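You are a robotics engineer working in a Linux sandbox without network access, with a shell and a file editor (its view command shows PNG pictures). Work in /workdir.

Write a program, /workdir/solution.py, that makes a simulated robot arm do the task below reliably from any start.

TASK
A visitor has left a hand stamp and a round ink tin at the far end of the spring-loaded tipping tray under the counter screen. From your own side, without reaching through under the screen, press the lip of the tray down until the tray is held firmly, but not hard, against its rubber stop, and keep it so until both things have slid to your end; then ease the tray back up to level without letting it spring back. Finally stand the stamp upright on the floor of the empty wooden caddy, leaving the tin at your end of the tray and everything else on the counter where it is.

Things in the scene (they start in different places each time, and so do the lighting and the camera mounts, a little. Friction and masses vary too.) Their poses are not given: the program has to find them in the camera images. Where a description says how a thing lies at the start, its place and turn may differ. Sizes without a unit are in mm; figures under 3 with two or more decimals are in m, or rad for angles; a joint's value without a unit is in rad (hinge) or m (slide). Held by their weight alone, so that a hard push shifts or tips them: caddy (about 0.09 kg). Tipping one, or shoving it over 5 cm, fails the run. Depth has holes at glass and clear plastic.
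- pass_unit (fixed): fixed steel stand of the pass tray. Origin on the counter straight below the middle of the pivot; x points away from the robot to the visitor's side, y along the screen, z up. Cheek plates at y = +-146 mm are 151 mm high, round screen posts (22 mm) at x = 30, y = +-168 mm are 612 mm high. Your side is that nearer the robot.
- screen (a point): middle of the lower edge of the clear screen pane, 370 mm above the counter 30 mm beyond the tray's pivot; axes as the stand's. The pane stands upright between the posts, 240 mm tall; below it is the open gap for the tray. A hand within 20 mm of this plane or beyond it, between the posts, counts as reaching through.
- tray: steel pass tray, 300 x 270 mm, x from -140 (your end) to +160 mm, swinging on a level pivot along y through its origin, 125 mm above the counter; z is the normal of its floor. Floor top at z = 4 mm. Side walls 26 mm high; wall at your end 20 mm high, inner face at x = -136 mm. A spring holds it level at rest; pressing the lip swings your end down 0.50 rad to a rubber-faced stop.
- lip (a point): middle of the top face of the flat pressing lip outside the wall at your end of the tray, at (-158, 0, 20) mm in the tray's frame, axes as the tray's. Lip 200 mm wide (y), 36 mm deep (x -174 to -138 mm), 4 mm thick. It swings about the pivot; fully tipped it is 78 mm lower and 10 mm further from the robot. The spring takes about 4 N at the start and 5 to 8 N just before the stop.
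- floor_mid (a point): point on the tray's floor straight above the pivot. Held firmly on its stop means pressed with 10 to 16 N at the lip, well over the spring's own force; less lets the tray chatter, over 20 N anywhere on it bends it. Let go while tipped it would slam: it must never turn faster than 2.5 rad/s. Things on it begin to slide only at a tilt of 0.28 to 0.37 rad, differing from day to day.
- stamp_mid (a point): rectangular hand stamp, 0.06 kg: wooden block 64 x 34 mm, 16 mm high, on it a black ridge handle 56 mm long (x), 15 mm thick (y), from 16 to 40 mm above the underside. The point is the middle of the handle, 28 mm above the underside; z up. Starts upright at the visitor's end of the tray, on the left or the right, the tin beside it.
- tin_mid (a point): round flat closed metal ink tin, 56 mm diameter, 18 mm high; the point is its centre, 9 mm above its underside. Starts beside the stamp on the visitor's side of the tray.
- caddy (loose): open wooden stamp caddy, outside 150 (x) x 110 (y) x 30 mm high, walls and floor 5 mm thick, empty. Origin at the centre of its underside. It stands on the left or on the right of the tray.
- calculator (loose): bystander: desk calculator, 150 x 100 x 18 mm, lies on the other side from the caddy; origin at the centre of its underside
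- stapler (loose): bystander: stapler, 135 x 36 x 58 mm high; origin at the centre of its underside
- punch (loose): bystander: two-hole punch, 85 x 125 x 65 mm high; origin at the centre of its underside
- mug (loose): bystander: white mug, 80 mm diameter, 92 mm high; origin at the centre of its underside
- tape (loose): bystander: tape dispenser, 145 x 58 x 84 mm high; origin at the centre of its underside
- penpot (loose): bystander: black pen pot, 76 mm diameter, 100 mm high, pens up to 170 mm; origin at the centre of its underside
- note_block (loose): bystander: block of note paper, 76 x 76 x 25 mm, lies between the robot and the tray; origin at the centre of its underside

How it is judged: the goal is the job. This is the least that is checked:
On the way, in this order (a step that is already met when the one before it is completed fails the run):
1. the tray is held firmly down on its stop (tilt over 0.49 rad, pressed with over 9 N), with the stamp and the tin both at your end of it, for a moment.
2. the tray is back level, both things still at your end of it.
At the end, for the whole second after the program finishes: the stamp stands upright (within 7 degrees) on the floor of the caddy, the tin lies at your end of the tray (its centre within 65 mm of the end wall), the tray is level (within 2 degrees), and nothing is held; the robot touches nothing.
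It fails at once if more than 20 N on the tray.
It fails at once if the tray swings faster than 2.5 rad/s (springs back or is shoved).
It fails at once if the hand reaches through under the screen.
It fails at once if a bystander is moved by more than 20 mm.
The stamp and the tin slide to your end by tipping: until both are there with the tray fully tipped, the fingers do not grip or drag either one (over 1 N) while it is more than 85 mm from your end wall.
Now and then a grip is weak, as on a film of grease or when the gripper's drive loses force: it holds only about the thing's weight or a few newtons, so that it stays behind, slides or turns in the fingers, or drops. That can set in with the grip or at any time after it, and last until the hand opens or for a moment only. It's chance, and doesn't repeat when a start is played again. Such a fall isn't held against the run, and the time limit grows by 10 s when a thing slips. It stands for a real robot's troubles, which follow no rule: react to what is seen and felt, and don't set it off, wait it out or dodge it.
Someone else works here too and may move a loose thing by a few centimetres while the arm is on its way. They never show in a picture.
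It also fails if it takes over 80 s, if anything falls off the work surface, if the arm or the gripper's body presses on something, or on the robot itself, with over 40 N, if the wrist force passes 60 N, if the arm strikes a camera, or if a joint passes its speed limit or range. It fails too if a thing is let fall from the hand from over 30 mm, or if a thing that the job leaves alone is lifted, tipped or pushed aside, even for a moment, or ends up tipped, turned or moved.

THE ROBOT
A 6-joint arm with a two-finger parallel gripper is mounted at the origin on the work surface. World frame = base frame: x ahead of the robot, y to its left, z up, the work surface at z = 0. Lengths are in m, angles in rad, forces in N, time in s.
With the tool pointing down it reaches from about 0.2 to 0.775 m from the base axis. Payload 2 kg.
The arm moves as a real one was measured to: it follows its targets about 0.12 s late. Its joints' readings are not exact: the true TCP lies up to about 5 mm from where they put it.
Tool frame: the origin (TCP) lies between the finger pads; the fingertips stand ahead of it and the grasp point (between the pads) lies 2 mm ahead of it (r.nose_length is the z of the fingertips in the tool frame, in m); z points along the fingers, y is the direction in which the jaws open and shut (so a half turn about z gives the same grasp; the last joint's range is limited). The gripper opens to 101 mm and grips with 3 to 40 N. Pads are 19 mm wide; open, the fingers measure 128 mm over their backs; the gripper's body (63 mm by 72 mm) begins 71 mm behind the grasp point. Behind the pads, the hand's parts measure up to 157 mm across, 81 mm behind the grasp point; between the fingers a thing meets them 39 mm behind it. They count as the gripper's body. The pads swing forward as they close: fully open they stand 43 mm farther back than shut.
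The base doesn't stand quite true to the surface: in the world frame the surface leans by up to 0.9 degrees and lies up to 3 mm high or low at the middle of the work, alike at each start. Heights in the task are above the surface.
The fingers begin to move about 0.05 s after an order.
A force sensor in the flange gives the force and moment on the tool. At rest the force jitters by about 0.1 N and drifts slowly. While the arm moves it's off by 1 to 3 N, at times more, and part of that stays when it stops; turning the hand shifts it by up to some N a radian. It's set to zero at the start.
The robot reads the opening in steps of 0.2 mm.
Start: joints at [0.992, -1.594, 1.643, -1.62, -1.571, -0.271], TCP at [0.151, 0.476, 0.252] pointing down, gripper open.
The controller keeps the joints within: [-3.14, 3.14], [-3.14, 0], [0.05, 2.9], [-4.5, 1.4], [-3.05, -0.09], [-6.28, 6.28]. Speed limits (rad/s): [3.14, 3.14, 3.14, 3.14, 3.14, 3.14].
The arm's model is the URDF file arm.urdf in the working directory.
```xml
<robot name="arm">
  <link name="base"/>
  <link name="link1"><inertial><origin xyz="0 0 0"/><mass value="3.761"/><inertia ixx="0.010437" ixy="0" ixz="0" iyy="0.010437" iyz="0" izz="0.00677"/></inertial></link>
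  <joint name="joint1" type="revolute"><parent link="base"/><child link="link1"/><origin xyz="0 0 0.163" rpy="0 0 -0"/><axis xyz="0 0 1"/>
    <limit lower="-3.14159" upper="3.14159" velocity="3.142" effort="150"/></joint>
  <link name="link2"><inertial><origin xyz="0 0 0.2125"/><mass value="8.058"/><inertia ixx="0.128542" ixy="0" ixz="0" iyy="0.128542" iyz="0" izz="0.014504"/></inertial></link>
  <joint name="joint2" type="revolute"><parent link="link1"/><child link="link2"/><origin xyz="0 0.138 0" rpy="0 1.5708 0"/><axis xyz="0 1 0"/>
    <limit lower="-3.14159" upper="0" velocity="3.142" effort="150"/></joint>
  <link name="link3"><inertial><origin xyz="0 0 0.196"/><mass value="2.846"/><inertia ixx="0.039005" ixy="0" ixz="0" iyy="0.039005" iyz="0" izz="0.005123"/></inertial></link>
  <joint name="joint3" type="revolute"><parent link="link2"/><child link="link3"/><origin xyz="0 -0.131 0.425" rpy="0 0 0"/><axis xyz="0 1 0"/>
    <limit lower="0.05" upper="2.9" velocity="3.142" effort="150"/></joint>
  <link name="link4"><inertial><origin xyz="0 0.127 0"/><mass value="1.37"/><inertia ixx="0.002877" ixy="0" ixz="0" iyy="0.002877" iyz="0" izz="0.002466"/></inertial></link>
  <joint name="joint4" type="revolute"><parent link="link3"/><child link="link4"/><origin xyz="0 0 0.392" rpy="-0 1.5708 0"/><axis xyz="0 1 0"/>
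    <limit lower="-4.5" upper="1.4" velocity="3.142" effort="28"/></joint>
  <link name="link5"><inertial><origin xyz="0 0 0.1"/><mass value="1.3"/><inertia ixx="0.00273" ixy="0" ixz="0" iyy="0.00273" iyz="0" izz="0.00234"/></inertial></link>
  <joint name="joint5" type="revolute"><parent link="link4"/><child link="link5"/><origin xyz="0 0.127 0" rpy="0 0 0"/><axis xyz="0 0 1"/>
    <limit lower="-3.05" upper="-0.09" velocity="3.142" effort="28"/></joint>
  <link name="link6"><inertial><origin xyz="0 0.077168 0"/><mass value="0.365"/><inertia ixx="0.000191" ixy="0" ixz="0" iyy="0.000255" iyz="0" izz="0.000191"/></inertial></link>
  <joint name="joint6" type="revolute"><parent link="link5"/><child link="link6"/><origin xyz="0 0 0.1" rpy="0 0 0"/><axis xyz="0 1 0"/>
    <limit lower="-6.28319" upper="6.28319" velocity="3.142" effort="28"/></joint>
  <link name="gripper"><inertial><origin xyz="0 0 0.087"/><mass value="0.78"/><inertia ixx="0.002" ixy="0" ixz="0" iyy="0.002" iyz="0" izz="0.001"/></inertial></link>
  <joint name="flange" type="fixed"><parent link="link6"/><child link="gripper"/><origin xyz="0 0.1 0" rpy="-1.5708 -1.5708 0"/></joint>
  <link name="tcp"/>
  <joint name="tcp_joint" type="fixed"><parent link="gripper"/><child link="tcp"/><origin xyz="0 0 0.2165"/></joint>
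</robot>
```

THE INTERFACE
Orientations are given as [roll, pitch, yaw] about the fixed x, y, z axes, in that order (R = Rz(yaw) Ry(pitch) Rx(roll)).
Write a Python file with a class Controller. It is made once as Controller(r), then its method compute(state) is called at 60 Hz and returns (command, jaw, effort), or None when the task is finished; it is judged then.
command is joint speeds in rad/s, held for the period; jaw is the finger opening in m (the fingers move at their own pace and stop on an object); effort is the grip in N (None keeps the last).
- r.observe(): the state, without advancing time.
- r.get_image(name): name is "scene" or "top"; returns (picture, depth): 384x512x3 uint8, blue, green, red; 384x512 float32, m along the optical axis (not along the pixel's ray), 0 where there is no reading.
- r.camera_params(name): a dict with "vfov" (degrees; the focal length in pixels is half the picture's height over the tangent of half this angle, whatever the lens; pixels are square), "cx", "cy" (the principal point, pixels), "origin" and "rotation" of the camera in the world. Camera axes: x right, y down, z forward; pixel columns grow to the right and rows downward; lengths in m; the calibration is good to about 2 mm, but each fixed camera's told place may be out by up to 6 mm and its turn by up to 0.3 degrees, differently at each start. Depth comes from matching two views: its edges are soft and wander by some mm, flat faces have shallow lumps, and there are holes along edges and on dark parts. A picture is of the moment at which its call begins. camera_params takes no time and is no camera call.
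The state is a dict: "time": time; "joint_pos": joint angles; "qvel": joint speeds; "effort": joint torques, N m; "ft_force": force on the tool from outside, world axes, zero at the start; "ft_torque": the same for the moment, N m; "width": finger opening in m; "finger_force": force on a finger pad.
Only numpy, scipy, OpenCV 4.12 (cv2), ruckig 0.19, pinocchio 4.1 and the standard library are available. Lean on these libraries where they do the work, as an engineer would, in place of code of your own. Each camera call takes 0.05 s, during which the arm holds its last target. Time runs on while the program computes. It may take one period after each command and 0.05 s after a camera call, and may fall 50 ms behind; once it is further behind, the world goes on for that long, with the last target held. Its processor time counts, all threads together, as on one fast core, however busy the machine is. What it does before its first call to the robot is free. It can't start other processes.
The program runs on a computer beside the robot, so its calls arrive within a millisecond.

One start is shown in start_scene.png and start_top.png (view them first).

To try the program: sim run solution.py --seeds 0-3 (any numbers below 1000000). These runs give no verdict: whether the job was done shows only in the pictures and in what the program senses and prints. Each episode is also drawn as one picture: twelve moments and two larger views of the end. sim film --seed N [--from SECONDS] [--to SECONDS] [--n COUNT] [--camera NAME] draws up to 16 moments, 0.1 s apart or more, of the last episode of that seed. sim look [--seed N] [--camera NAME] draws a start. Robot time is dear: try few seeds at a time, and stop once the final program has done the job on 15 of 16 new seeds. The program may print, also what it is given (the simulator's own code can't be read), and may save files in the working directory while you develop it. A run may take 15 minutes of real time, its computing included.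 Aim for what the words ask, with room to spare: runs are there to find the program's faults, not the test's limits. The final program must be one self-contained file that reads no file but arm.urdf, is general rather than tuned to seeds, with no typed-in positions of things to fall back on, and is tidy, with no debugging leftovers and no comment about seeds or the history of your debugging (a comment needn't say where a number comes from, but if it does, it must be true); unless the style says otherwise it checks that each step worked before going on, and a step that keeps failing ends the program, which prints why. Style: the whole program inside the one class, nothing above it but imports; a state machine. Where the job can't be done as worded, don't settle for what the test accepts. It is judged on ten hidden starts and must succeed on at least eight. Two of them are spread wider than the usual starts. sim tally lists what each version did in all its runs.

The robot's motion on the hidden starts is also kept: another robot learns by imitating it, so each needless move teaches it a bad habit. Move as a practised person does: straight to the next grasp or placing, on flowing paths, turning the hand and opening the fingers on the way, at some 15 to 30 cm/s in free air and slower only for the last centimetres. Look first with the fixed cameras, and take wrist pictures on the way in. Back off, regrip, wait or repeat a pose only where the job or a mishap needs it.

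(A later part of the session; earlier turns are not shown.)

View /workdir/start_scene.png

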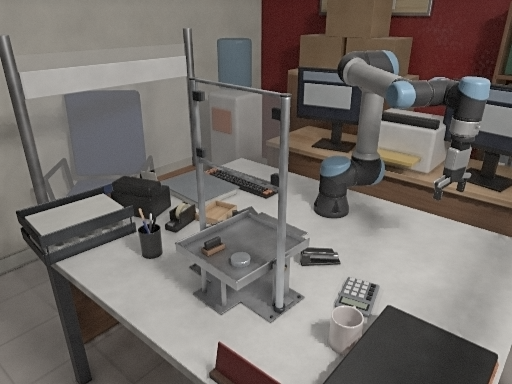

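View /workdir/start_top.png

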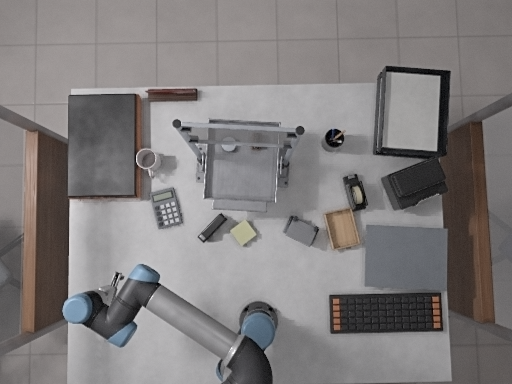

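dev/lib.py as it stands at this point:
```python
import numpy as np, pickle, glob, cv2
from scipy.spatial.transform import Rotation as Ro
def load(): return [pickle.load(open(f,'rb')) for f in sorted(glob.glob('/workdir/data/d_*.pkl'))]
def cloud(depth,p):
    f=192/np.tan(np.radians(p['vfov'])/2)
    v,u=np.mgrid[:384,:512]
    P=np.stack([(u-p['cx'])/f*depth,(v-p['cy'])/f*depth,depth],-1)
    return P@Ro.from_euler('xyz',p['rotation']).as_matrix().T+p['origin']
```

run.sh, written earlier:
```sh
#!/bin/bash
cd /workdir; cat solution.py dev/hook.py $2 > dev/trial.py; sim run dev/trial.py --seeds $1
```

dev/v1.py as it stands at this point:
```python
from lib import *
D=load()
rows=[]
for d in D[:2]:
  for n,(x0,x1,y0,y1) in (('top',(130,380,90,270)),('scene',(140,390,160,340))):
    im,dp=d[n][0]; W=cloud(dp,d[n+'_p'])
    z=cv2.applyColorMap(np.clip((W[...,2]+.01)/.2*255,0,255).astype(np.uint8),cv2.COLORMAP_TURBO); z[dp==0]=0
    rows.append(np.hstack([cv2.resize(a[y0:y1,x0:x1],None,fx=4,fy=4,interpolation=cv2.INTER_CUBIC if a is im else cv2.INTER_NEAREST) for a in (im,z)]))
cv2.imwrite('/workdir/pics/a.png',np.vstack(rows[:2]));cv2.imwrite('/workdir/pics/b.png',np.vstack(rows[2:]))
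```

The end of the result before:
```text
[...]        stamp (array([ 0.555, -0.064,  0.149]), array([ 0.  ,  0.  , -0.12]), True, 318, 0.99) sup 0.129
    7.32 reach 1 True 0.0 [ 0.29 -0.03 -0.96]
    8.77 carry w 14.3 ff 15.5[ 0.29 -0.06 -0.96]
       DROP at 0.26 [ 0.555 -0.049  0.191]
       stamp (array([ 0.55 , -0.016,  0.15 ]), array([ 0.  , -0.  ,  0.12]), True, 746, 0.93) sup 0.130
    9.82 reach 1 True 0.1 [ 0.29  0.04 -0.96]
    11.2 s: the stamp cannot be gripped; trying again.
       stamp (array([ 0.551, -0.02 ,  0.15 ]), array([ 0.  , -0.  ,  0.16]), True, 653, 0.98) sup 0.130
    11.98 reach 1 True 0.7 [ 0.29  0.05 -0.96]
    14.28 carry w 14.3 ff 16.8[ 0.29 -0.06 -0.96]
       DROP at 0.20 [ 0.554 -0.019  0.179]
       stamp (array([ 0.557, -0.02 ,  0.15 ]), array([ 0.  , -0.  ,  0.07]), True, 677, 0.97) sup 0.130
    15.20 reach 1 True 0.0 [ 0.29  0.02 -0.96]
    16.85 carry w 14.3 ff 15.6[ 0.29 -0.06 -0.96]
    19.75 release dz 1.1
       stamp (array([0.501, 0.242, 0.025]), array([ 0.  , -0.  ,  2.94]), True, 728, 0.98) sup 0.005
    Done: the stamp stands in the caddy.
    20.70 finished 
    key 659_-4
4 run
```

```bash
cd /workdir; sed -n 1,470p solution.py; awk 'length>110{print FILENAME": "FNR": "length}' solution.py; wc -l solution.py
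```

```bash
cd /workdir; dev/run.sh 35-36 | grep -E "^seed|peaks|key|Done|ease|release|again"; cat > dev/plot.py <<'E'
from lib import *
import sys,os
fs=sorted(glob.glob('/workdir/data/r_*.pkl'),key=os.path.getmtime)[-2:]
im=np.full((800,1800,3),255,np.uint8)
for k,f in enumerate(fs):
    L=pickle.load(open(f,'rb'))['log'];t=np.array([l[0] for l in L]);p=np.array([l[3] for l in L]);v=np.linalg.norm(np.diff(p,axis=0),axis=1)/np.diff(t)
    y0=390+400*k
    for g in (0,.1,.2,.3):cv2.line(im,(0,int(y0-g*1100)),(1800,int(y0-g*1100)),(220,220,220))
    for a,col in((v*1100,(0,0,0)),(np.array([l[6] for l in L[1:]])*22,(0,0,255)),(p[1:,2]*1100,(255,0,0))):cv2.polylines(im,[np.c_[t[1:]*125,y0-a].astype(np.int32)],False,col)
    for i in range(1,len(L)):
        if L[i][1]!=L[i-1][1]:cv2.putText(im,L[i][1],(int(t[i]*125),y0-370+(i%3)*12),0,.45,(0,120,0))
cv2.imwrite('/workdir/pics/a.png',im)
E
cd dev; python plot.py
```

View /workdir/pics/a.png

```text
from collections import Counter, namedtuple
from itertools import product
from types import SimpleNamespace

import cv2
import numpy as np
import pinocchio as pin
from ruckig import InputParameter, Ruckig, Trajectory
from scipy.optimize import least_squares
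from scipy.spatial.distance import cdist
from scipy.spatial.transform import Rotation


class Controller:
    """Tips the pass tray until stamp and tin slide over, then stands the stamp in the caddy.

    A state machine: each method in the "states" section runs once per period and returns the
    next state, or None to stay. Everything is planned in the counter's frame (z is the height
    above the counter), for the point midway between the shut fingertips.
    """

    DT = 1 / 60
    UP = np.array([0.0, 0.0, 1.0])
    MAX_TRIES = 5

    # Things, as boxes [x0, x1, y0, y1, z0, z1] in their own frames.
    TRAY = np.array([[-140, 160, -135, 135, 0, 4], [-174, -138, -100, 100, 16, 20],
                     [-140, -136, -135, 135, 0, 20], [156, 160, -135, 135, 0, 26],
                     [-140, 160, -135, -131, 0, 26], [-140, 160, 131, 135, 0, 26]]) / 1000
    STAMP = np.array([[-32, 32, -17, 17, -19, -4],        # block, handle, rubber
                      [-28, 28, -7.5, 7.5, -4, 20], [-30, 30, -15, 15, -20, -19]]) / 1000
    CADDY = np.array([[-75, 75, -55, 55, 0, 30]]) / 1000
    STAMP_MID = 0.020          # the stamp's frame above its underside
    # Other ways the stamp can rest: height of its frame, roll, pitch, and the play in these
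    # angles when it leans on something.
    FALLEN = ((0.0143, 1.95, 0.0), (0.017, 1.57, 0.0), (0.030, 0.0, 1.73), (0.020, np.pi, 0.0),
              (0.030, 0.0, 0.0, 0.3), (0.020, 1.7, 0.0, 0.3))
    CADDY_FLOOR = 0.005
    PIVOT_HEIGHT = 0.125
    TRAY_FLOOR = 0.004
    END_WALL = -0.136
    AT_END = 0.060             # a thing this near the end wall has arrived
    LIP = np.array([-0.158, 0.0, 0.020])
    POST = (0.030, 0.168, 0.011)   # x, |y|, radius
    STOP_TILT = 0.5

    # Hand.
    LEAN = 0.3                 # leaning back keeps the work in view of the top camera
    TIP_HALF_WIDTH = 0.008
    # Grasps: the stamp's axis along the jaws, its size there, the opening to come in with, the
    # pads' place on the stamp's z axis, and how far beyond it the shut fingertips would lie.
    Grasp = namedtuple("Grasp", "axis size opening z beyond cost")
    GRASPS = (Grasp(1, 0.015, 0.048, 0.012, 0.0095, 0.0),     # by the handle
              Grasp(1, 0.015, 0.048, 0.020, 0.0095, 0.7),     # by the top of the handle
              Grasp(0, 0.064, 0.086, -0.006, 0.018, 1.0),     # by the ends
              Grasp(2, 0.041, 0.068, 0.0, 0.011, 1.5),        # lying, by underside and handle
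              Grasp(2, 0.016, 0.042, -0.012, -0.007, 2.5))    # lying, by the block's upper edge
    # Balls around the forearm and wrist: joint, centre in its frame, radius.
    ARM = ((3, (0, 0, 0.2), 0.05), (3, (0, 0, 0.3), 0.05), (4, (0, 0, 0), 0.065), (4, (0, 0.06, 0), 0.05),
           (5, (0, 0, 0), 0.065), (6, (0, 0, 0), 0.065), (6, (0, 0.07, 0), 0.045),
           (6, (0, 0.12, 0), 0.045), (6, (0, 0.17, 0), 0.045), (6, (0, 0.21, 0), 0.04))
    JOINT_RANGE = np.array([[-3.14, -3.14, 0.05, -4.5, -3.05, -6.28], [3.14, 0, 2.9, 1.4, -0.09, 6.28]])
    GRIP = 15.0
    PRESS = 13.0
    PRESS_GAIN = 1 / 1400      # rad of ordered tilt per N of force error
    DELAY_PERIODS = 3          # the arm's lag: a delay, then a first-order response
    LAG = 0.062

    def __init__(self, r):
        self.robot = r
        self.model = pin.buildModelFromUrdf("arm.urdf")
        self.data = self.model.createData()
        self.tcp = self.model.getFrameId("tcp")
        self.nose = pin.SE3(np.eye(3), r.nose_length * self.UP)
        self.rng = np.random.default_rng(0)
        self.cameras = {}
        self.counter = pin.SE3.Identity()
        self.tray = self.caddy = self.stamp = self.tin = self.grasp = None
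        self.steady_force = np.zeros(3)
        self.touch_offset = 0.0    # the arm's height error, as felt at the lip
        self.set_upright = False   # whether the stamp was last let go standing on its support
        self.complaint = None      # what went wrong while the tray was tipped
        self.tries, self.failed_grasps = Counter(), Counter()

        self.sensed = r.observe()
        self.q = np.array(self.sensed["joint_pos"])
        self.target = self.tip_pose(self.q)
        self.orders = [self.target.translation.copy()] * (self.DELAY_PERIODS + 1)
        self.lagged = self.orders[0]
        self.jaw = self.sensed["width"]
        self.state, self.ticks = self.survey, 0

    def compute(self, state):
        self.sensed = state
        self.force = self.counter.rotation.T @ state["ft_force"]
        self.jolt = self.force - self.steady_force
        self.steady_force += 0.1 * self.jolt
        while (following := self.state()) is not None:
            self.state, self.ticks = following, 0
            if following == self.finished:
                return None
        self.ticks += 1
        return self.joint_speeds(), self.jaw, self.GRIP

    # ------------------------------------------------------------------ states

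    def survey(self):
        """Level both cameras on the counter, then find the tray and the caddy."""
        pictures = {name: self.robot.get_image(name) for name in ("top", "scene")}
        self.calibrate(pictures)
        top, scene = (self.view(name, picture) for name, picture in pictures.items())
        top.camera.first_heights, scene.camera.first_heights = top.height, scene.height
        if not self.find_tray([top, scene]):
            return self.retry("the tray cannot be found", self.survey)
        if not self.find_caddy(top):
            return self.retry("the caddy cannot be found", self.survey)
        self.map_clutter(top)
        self.target = self.tip_pose(self.q)
        return self.approach

    def approach(self):
        """Go to just above the lip, shutting the fingers on the way."""
        if self.ticks == 0:
            self.jaw = 0.0
            above = self.lip_point(0.0) + 0.015 * self.UP
            rotation = self.nearer_turn(self.hand(self.tray.yaw, self.LEAN))
            self.start(self.arch(above, rotation, above[2] + 0.055), speed=0.30, end_speed=0.035)
        return self.touch if self.follow() else None

    def touch(self):
        """Creep down until the lip is felt; this also gives the arm's height error."""
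        if self.ticks == 0 or self.sensed["finger_force"] < 0.1:
            self.force_zero = self.steady_force.copy()
        if self.sensed["finger_force"] > 0.7:
            self.touch_offset += self.lagged[2] - self.lip_point(0.0)[2]
            self.tilt = (self.lip_point(0.0)[2] - self.target.translation[2]) / -self.LIP[0]
            self.tilt_rate = 0.035 / -self.LIP[0]
            return self.tip
        if self.lagged[2] < self.lip_point(0.0)[2] - 0.015:
            return self.retry("the lip is not where it was seen", self.approach)
        self.shift(-0.035 * self.DT * self.UP)

    def tip(self):
        """Swing the lip down along its arc and land on the stop under force control."""
        if self.ticks == 0:
            self.firm_ticks = 0
        force = self.press_force()
        if self.tilt > self.STOP_TILT + 0.08 or (self.ticks > 20 and force < 1.0):
            self.complaint = "the tray's stop cannot be felt"
            return self.ease
        self.firm_ticks = self.firm_ticks + 1 if abs(force - self.PRESS) < 1.5 else 0
        if self.firm_ticks >= 8:
            return self.hold
        rate = min(5 * (self.STOP_TILT - 0.02 - self.tilt) + 0.03, 0.55, self.tilt_rate + 0.04)
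        if rate > 0.03 and force < self.PRESS - 3:
            self.tilt_rate = rate
            self.set_tilt(self.tilt + rate * self.DT)
        else:
            self.regulate_press()

    def hold(self):
        """Keep the tray on its stop until both things are seen at this end, and a moment more."""
        if self.ticks == 0:
            self.arrived_at = None
        if self.arrived_at is None:
            if self.ticks % 15 == 0 and self.things_arrived(self.view("top"), self.STOP_TILT):
                self.arrived_at = self.ticks
            elif self.ticks * self.DT > 4.0:
                self.complaint = "the stamp and the tin do not both slide to this end"
                return self.ease
        elif (self.ticks - self.arrived_at) * self.DT > 0.6:
            self.complaint = None
            return self.ease
        self.regulate_press()

    def ease(self):
        """Let the lip up along its arc until the tray is level and the fingers are clear of it."""
        if self.ticks == 0:
            self.tilt_rate = 0.0
        if self.tilt < -0.025:
            if self.complaint:
                return self.retry(self.complaint, self.approach)
            return self.check_level
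        self.tilt_rate = min(self.tilt_rate + 0.04, 0.6, 0.2 + 5 * max(self.tilt, 0.0))
        self.set_tilt(self.tilt - self.tilt_rate * self.DT)

    def check_level(self):
        """See that the tray is level with both things at this end, and where the stamp stands."""
        if self.sensed["finger_force"] > 0.3 and self.ticks < 30:
            self.set_tilt(self.tilt - self.tilt_rate * self.DT)
            return None
        top = self.view("top")
        if not self.things_arrived(top, 0.0):
            return self.retry("the tray is not level with both things at this end", self.approach)
        self.stamp = self.fit_stamp([top], self.last_seen, self.PIVOT_HEIGHT + self.TRAY_FLOOR)
        return self.reach if self.stamp else self.search

    def reach(self):
        """Bring the opening fingers over and down around the stamp, warily if the grasp is awkward."""
        if self.ticks == 0:
            grasp = self.choose_grasp(self.stamp)
            if grasp.cost > 13:
                return self.retry("the stamp lies where the hand cannot take it", self.stand_aside)
            self.grasp, self.jaw = grasp, grasp.kind.opening
            self.start(grasp.route, speed=0.2)
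        if self.ticks > 10 and (self.sensed["finger_force"] > 1.0 or np.linalg.norm(self.jolt) > 8):
            self.failed_grasps[self.grasp.kind] += 1
            return self.retry("the hand meets something on the way to the stamp", self.back_off)
        left = np.linalg.norm(self.under_way.path[-1] - self.target.translation)
        pace = np.interp(left, (0.025, 0.055), (0.3, 1.0)) if self.grasp.cost > 0.6 else 1.0
        return self.grip if self.follow(pace) else None

    def grip(self):
        """Shut the fingers and check by their opening and force that they hold the stamp."""
        if self.ticks == 0:
            self.jaw, self.set_upright, self.met_rim = 0.0, False, False
            self.fit_caddy([self.view("top")])
        firm = self.sensed["finger_force"] > 0.6 * self.GRIP
        if firm or self.ticks * self.DT > 0.7:
            if not self.holding():
                self.failed_grasps[self.grasp.kind] += 1
                return self.retry("the stamp cannot be gripped", self.back_off)
            return self.carry if firm else self.retry("the grip is weak", self.loosen)

    def loosen(self):
        """Open the fingers a little, to grip afresh."""
        self.jaw = self.grasp.kind.size + 0.012
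        if self.sensed["width"] > self.jaw - 0.002 or self.ticks * self.DT > 1.0:
            return self.grip

    def carry(self):
        """Lift the stamp and take it to just above the caddy, turning it into line."""
        if self.ticks == 0:
            self.failed_grasps.clear()
            self.place_turn = self.choose_place_turn()
            self.start(self.carry_route(self.place_turn), speed=0.28, end_speed=0.05)
        if not self.holding():
            return self.retry("the stamp slips from the fingers", self.brake)
        return self.lower if self.follow() else None

    def lower(self):
        """See where the caddy is now and go down to just above its floor."""
        if self.ticks == 0:
            views = [self.view("top")]
            if not (self.fit_caddy(views) or self.fit_caddy(views + [self.view("scene")])):
                return self.retry("the caddy cannot be seen under the hand", self.rise)
            self.place = self.place_pose(self.place_turn)
            here, goal = self.target.translation, self.place.translation + 0.005 * self.UP
            moved = np.linalg.norm((goal - here)[:2]) > 0.012
            path = [np.array([goal[0], goal[1], here[2] - 0.005]), goal] if moved else [goal]
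            self.start(self.route(path, self.place.rotation), speed=0.10, end_speed=0.014)
        return self.feel_support(5.0) or (self.set_down if self.follow() else None)

    def set_down(self):
        """Creep down until the stamp is felt to stand on the caddy's floor."""
        if self.lagged[2] < self.place.translation[2] - 0.015:
            return self.retry("the caddy's floor cannot be felt", self.rise)
        return self.feel_support(2.5) or self.shift(-0.014 * self.DT * self.UP)

    def rise(self):
        """Lift the stamp above the caddy's rim for another try."""
        if self.ticks == 0:
            self.target.translation = self.lagged
            self.start(self.route([self.lagged + 0.035 * self.UP]), speed=0.12)
        return self.lower if self.follow() else None

    def release(self):
        """Take the load off the stamp and open the fingers."""
        if self.ticks == 0:
            self.target.translation = self.lagged + 0.0003 * self.UP
            self.jaw = self.grasp.kind.opening
            self.set_upright = self.grasp.rights and abs(self.lagged[2] - self.place.translation[2]) < 0.008
        if self.sensed["width"] > self.grasp.kind.size + 0.012:
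            return self.back_off
        if self.ticks * self.DT > 1.5:
            return self.retry("the fingers do not open", self.release)

    def brake(self):
        """Come to rest after losing the stamp, opening the fingers while it settles."""
        if self.ticks == 0:
            self.last_seen = self.lagged.copy()
            self.velocity = (self.orders[-1] - self.orders[-2]) / self.DT
            self.jaw = self.grasp.kind.opening
        if self.ticks * self.DT > 0.4:
            clear = self.lagged[2] - self.support_height(self.lagged) > 0.07
            return self.search if clear else self.back_off
        self.velocity *= 0.8
        self.shift(self.velocity * self.DT)

    def back_off(self):
        """Draw the open fingers up and back, clear of the stamp."""
        if self.ticks == 0:
            self.jaw = self.grasp.kind.opening
            self.last_seen = self.target.translation = self.lagged.copy()
            away = 0.04 * (self.UP - self.target.rotation[:, 2])
            self.start(self.route([self.lagged + away]), speed=0.22)
        return self.search if self.follow() else None

    def search(self):
        """Find the stamp wherever it is, and decide what remains to be done."""
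        views = [self.view("top"), self.view("scene")]
        self.fit_caddy(views)
        stamp = self.find_stamp(views)
        stayed = stamp and self.stamp and np.linalg.norm(stamp.position - self.stamp.position) < 0.012
        as_expected = stamp and stamp.upright and (self.set_upright or stayed)
        if stamp is None or stamp.in_view < (0.4 if as_expected else 0.75):
            return self.retry("the stamp cannot be seen clearly", self.stand_aside)
        self.stamp = stamp
        if self.stands_in_caddy(self.stamp):
            print("Done: the stamp stands in the caddy.")
            return self.finished
        return self.retry("the stamp does not stand in the caddy", self.reach)

    def stand_aside(self):
        """Draw the hand back from the counter's middle, out of the cameras' view of the stamp."""
        if self.ticks == 0:
            here = self.target.translation
            goal = np.array([here[0] - 0.08, here[1], max(here[2], 0.21)])
            goal[:2] *= max(1.0, 0.36 / np.linalg.norm(goal[:2]))
            path = [np.array([here[0], here[1], goal[2]]), goal] if goal[2] > here[2] + 0.01 else [goal]
            rotation = self.nearer_turn(self.hand(self.tray.yaw, self.LEAN))
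            self.start(self.route(path, rotation), speed=0.25)
        return self.search if self.follow() else None

    def finished(self):
        """The final state; compute() ends the program on entering it."""

    # ------------------------------------------------------------------ checks and force

    def retry(self, trouble, state):
        """Go on with the given state, unless this trouble keeps coming back."""
        self.tries[trouble] += 1
        if self.tries[trouble] > self.MAX_TRIES:
            print(f"Giving up: {trouble}.")
            return self.finished
        print(f"{self.sensed['time']:.1f} s: {trouble}; trying again.")
        return state

    def holding(self):
        return -0.010 < self.sensed["width"] - self.grasp.kind.size < 0.008

    def feel_support(self, force):
        """The next state once the carried stamp is lost or rests on something, else None."""
        if not self.holding():
            return self.retry("the stamp slips from the fingers", self.brake)
        if self.jolt[2] < force:
            return None
        if self.lagged[2] > self.place.translation[2] + 0.018 and not self.met_rim:
            self.met_rim = True    # if it happens again, the stamp hangs low in the fingers
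            return self.retry("the stamp meets something above the caddy's floor", self.rise)
        return self.release

    def press_force(self):
        """Force on the lip: the mean of what the wrist and the two pads read."""
        wrist = np.linalg.norm(self.force - self.force_zero)
        return (wrist + 2 * self.sensed["finger_force"]) / 2

    def regulate_press(self):
        """Steer to the tilt that gives the wanted force, allowing for orders still under way."""
        along = (self.lip_point(self.tilt + 0.001) - self.lip_point(self.tilt)) / 0.001
        pending = (self.target.translation - self.lagged) @ along / (along @ along)
        error = (self.PRESS - self.press_force()) * self.PRESS_GAIN - pending
        self.set_tilt(self.tilt + min(0.7 * error, 0.05 * self.DT))

    def stands_in_caddy(self, stamp):
        return stamp.upright and self.beyond_walls(stamp.position + self.stamp_corners(stamp.rotation)).max() < -0.003

    def beyond_walls(self, points):
        """How far points lie outside the middle of the caddy's walls, seen from above."""
        return (np.abs(self.in_frame(points, self.caddy)[..., :2]) - self.CADDY[0, 1:4:2] + 0.0025).max(axis=-1)

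    # ------------------------------------------------------------------ grasping and placing

    def choose_grasp(self, stamp, righting_only=False):
        """The plainest grasp that has room.

        A fallen stamp is taken with the hand leaning one way and set down with it leaning the
        other. Where there is no room for that, it is first moved to the caddy as it lies.
        """
        options = []
        for kind, side, lean in product(self.GRASPS, (-1, 1), (0.0, self.LEAN, 0.55, 0.8)):
            across = stamp.rotation[:, kind.axis]
            heading = np.arctan2(across[1], across[0]) + side * np.pi / 2
            forward = np.array([np.cos(heading), np.sin(heading), 0.0])
            upright_lean = lean - np.arctan2(-stamp.rotation[:, 2] @ forward, stamp.rotation[2, 2])
            place_lean = np.clip(upright_lean, -0.7, 0.7)
            askew = abs(upright_lean - place_lean)
            rights = askew < 0.55 and kind.axis != 2
            if abs(across[2]) > 0.7 or (righting_only and not rights):
                continue
            rotation = self.nearer_turn(self.hand(heading, lean))
            pads = stamp.position + kind.z * stamp.rotation[:, 2]
            pose = pin.SE3(rotation, pads + kind.beyond * rotation[:, 2])
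            options.append(SimpleNamespace(
                kind=kind, pose=pose, rights=rights,
                reorient=self.hand(0.0, place_lean if rights else lean) @ self.hand(heading, lean).T,
                cost=(kind.cost + abs(lean - self.LEAN) + 2 * abs(across[2]) + self.turn_cost(rotation)
                      + (3 * askew if rights else 6.0) + 2.5 * self.failed_grasps[kind])))

        best = SimpleNamespace(cost=np.inf)
        for option in sorted(options, key=lambda option: option.cost):
            if option.cost >= best.cost:
                break
            goal = option.pose.translation + self.touch_offset * self.UP
            option.route = self.arch(goal, option.pose.rotation, max(goal[2] + 0.04, self.lagged[2]))
            poses = self.poses_along(option.route)
            openings = np.linspace(option.kind.opening, option.kind.size, 3)
            option.cost += self.crowding([(pose, openings[0]) for pose in poses]
                                         + [(poses[-1], opening) for opening in openings[1:]])
            best = min(best, option, key=lambda option: option.cost)
        return best

    def placed_stamp(self, turn):
        """The held stamp as it will rest in the middle of the caddy."""
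        yaw = pin.rpy.rpyToMatrix(0.0, 0.0, self.caddy.yaw + turn)
        rotation = yaw @ self.grasp.reorient @ self.stamp.rotation
        height = self.CADDY_FLOOR - self.stamp_corners(rotation)[:, 2].min()
        return SimpleNamespace(position=self.caddy.position + height * self.UP, rotation=rotation)

    def place_pose(self, turn):
        """Pose of the fingertips when the held stamp rests in the middle of the caddy."""
        placed = self.placed_stamp(turn)
        in_hand = pin.SE3(self.stamp.rotation, self.stamp.position).actInv(self.grasp.pose)
        return pin.SE3(placed.rotation, placed.position + self.touch_offset * self.UP) * in_hand

    def carry_route(self, turn):
        place = self.place_pose(turn)
        hover = place.translation + 0.048 * self.UP
        return self.arch(hover, place.rotation, max(self.target.translation[2] + 0.055, hover[2] + 0.06))

    def choose_place_turn(self):
        """The hand's heading relative to the caddy: the stamp lengthwise in it if there is room."""
        def plainness(turn):
            lengthwise = self.placed_stamp(turn).rotation[:2, 0] @ [np.cos(self.caddy.yaw), np.sin(self.caddy.yaw)]
            return self.turn_cost(self.place_pose(turn).rotation) + 1 - abs(lengthwise)

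        best_turn, best_cost = 0.0, np.inf
        for turn in sorted(np.arange(4) * np.pi / 2, key=plainness):
            cost = plainness(turn)
            if cost >= best_cost:
                break
            poses = self.poses_along(self.carry_route(turn))[1:] + [self.place_pose(turn)]
            cost += self.crowding([(pose, self.grasp.kind.size + 0.015) for pose in poses])
            if not self.grasp.rights:
                cost += min(self.choose_grasp(self.placed_stamp(turn), righting_only=True).cost, 20)
            if cost < best_cost:
                best_turn, best_cost = turn, cost
        return best_turn

    def turn_cost(self, rotation):
        return 0.3 * np.linalg.norm(pin.log3(self.target.rotation.T @ rotation))

    def crowding(self, steps):
        """By how many mm the hand and arm lack room at the worst of successive (pose, opening)s."""
        obstacles = self.obstacles() + self.touch_offset * self.UP
        q, worst = self.q, 0.0
        for pose, opening in steps:
            q = self.inverse_kinematics(pose, q, rounds=6)
            missed = np.linalg.norm(pin.log6(self.tip_pose(q).actInv(pose)).vector) > 1e-3
            if missed or np.any(q < self.JOINT_RANGE[0] + 0.15) or np.any(q > self.JOINT_RANGE[1] - 0.15):
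                return 100.0
            fingers = self.finger_balls(opening)
            centres = np.vstack([fingers[:, :3] @ pose.rotation.T + pose.translation] + [
                self.counter.actInv(self.data.oMi[joint].act(np.array(centre, float)))
                for joint, centre, _ in self.ARM])
            radii = np.r_[fingers[:, 3], [radius for _, _, radius in self.ARM]] + 0.005
            near = obstacles[obstacles[:, 2] > (centres[:, 2] - radii).min()]
            squared = (cdist(centres[:, :2], near[:, :2], "sqeuclidean")
                       + np.maximum(centres[:, 2:] - near[:, 2], 0) ** 2)
            worst = max(worst, (radii - np.sqrt(squared.min(axis=1, initial=1.0))).max())
solution.py: 366: 118
solution.py: 370: 112
solution.py: 434: 115
solution.py: 825: 114
920 solution.py
```

```text
seed 35: ran (14.6 s, 0.4 s of it while the program computed)
  peaks (forces smoothed over 0.04 s; joint_speed as a share of its limit): {'wrist_N': 13.25, 'joint_speed': 0.57}; upsets: ['caddy was moved 22 mm at 1.0 s']
    6.90 ease tilt 0.508 peak 13.2 hold 12.5..13.2 wrist 12.9
    11.90 release dz 3.2
    Done: the stamp stands in the caddy.
    key 606_131
seed 36: ran (15.8 s, 0.4 s of it while the program computed)
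  peaks (forces smoothed over 0.04 s; joint_speed as a share of its limit): {'wrist_N': 13.17, 'joint_speed': 0.3}
    6.54 ease tilt 0.520 peak 13.2 hold 12.5..13.2 wrist 12.9
    13.11 release dz -0.3
    Done: the stamp stands in the caddy.
    key 608_-64
seed 35 drawn, picture: /workdir/pics/film_63_35.png
seed 36 drawn, picture: /workdir/pics/film_63_36.png
```

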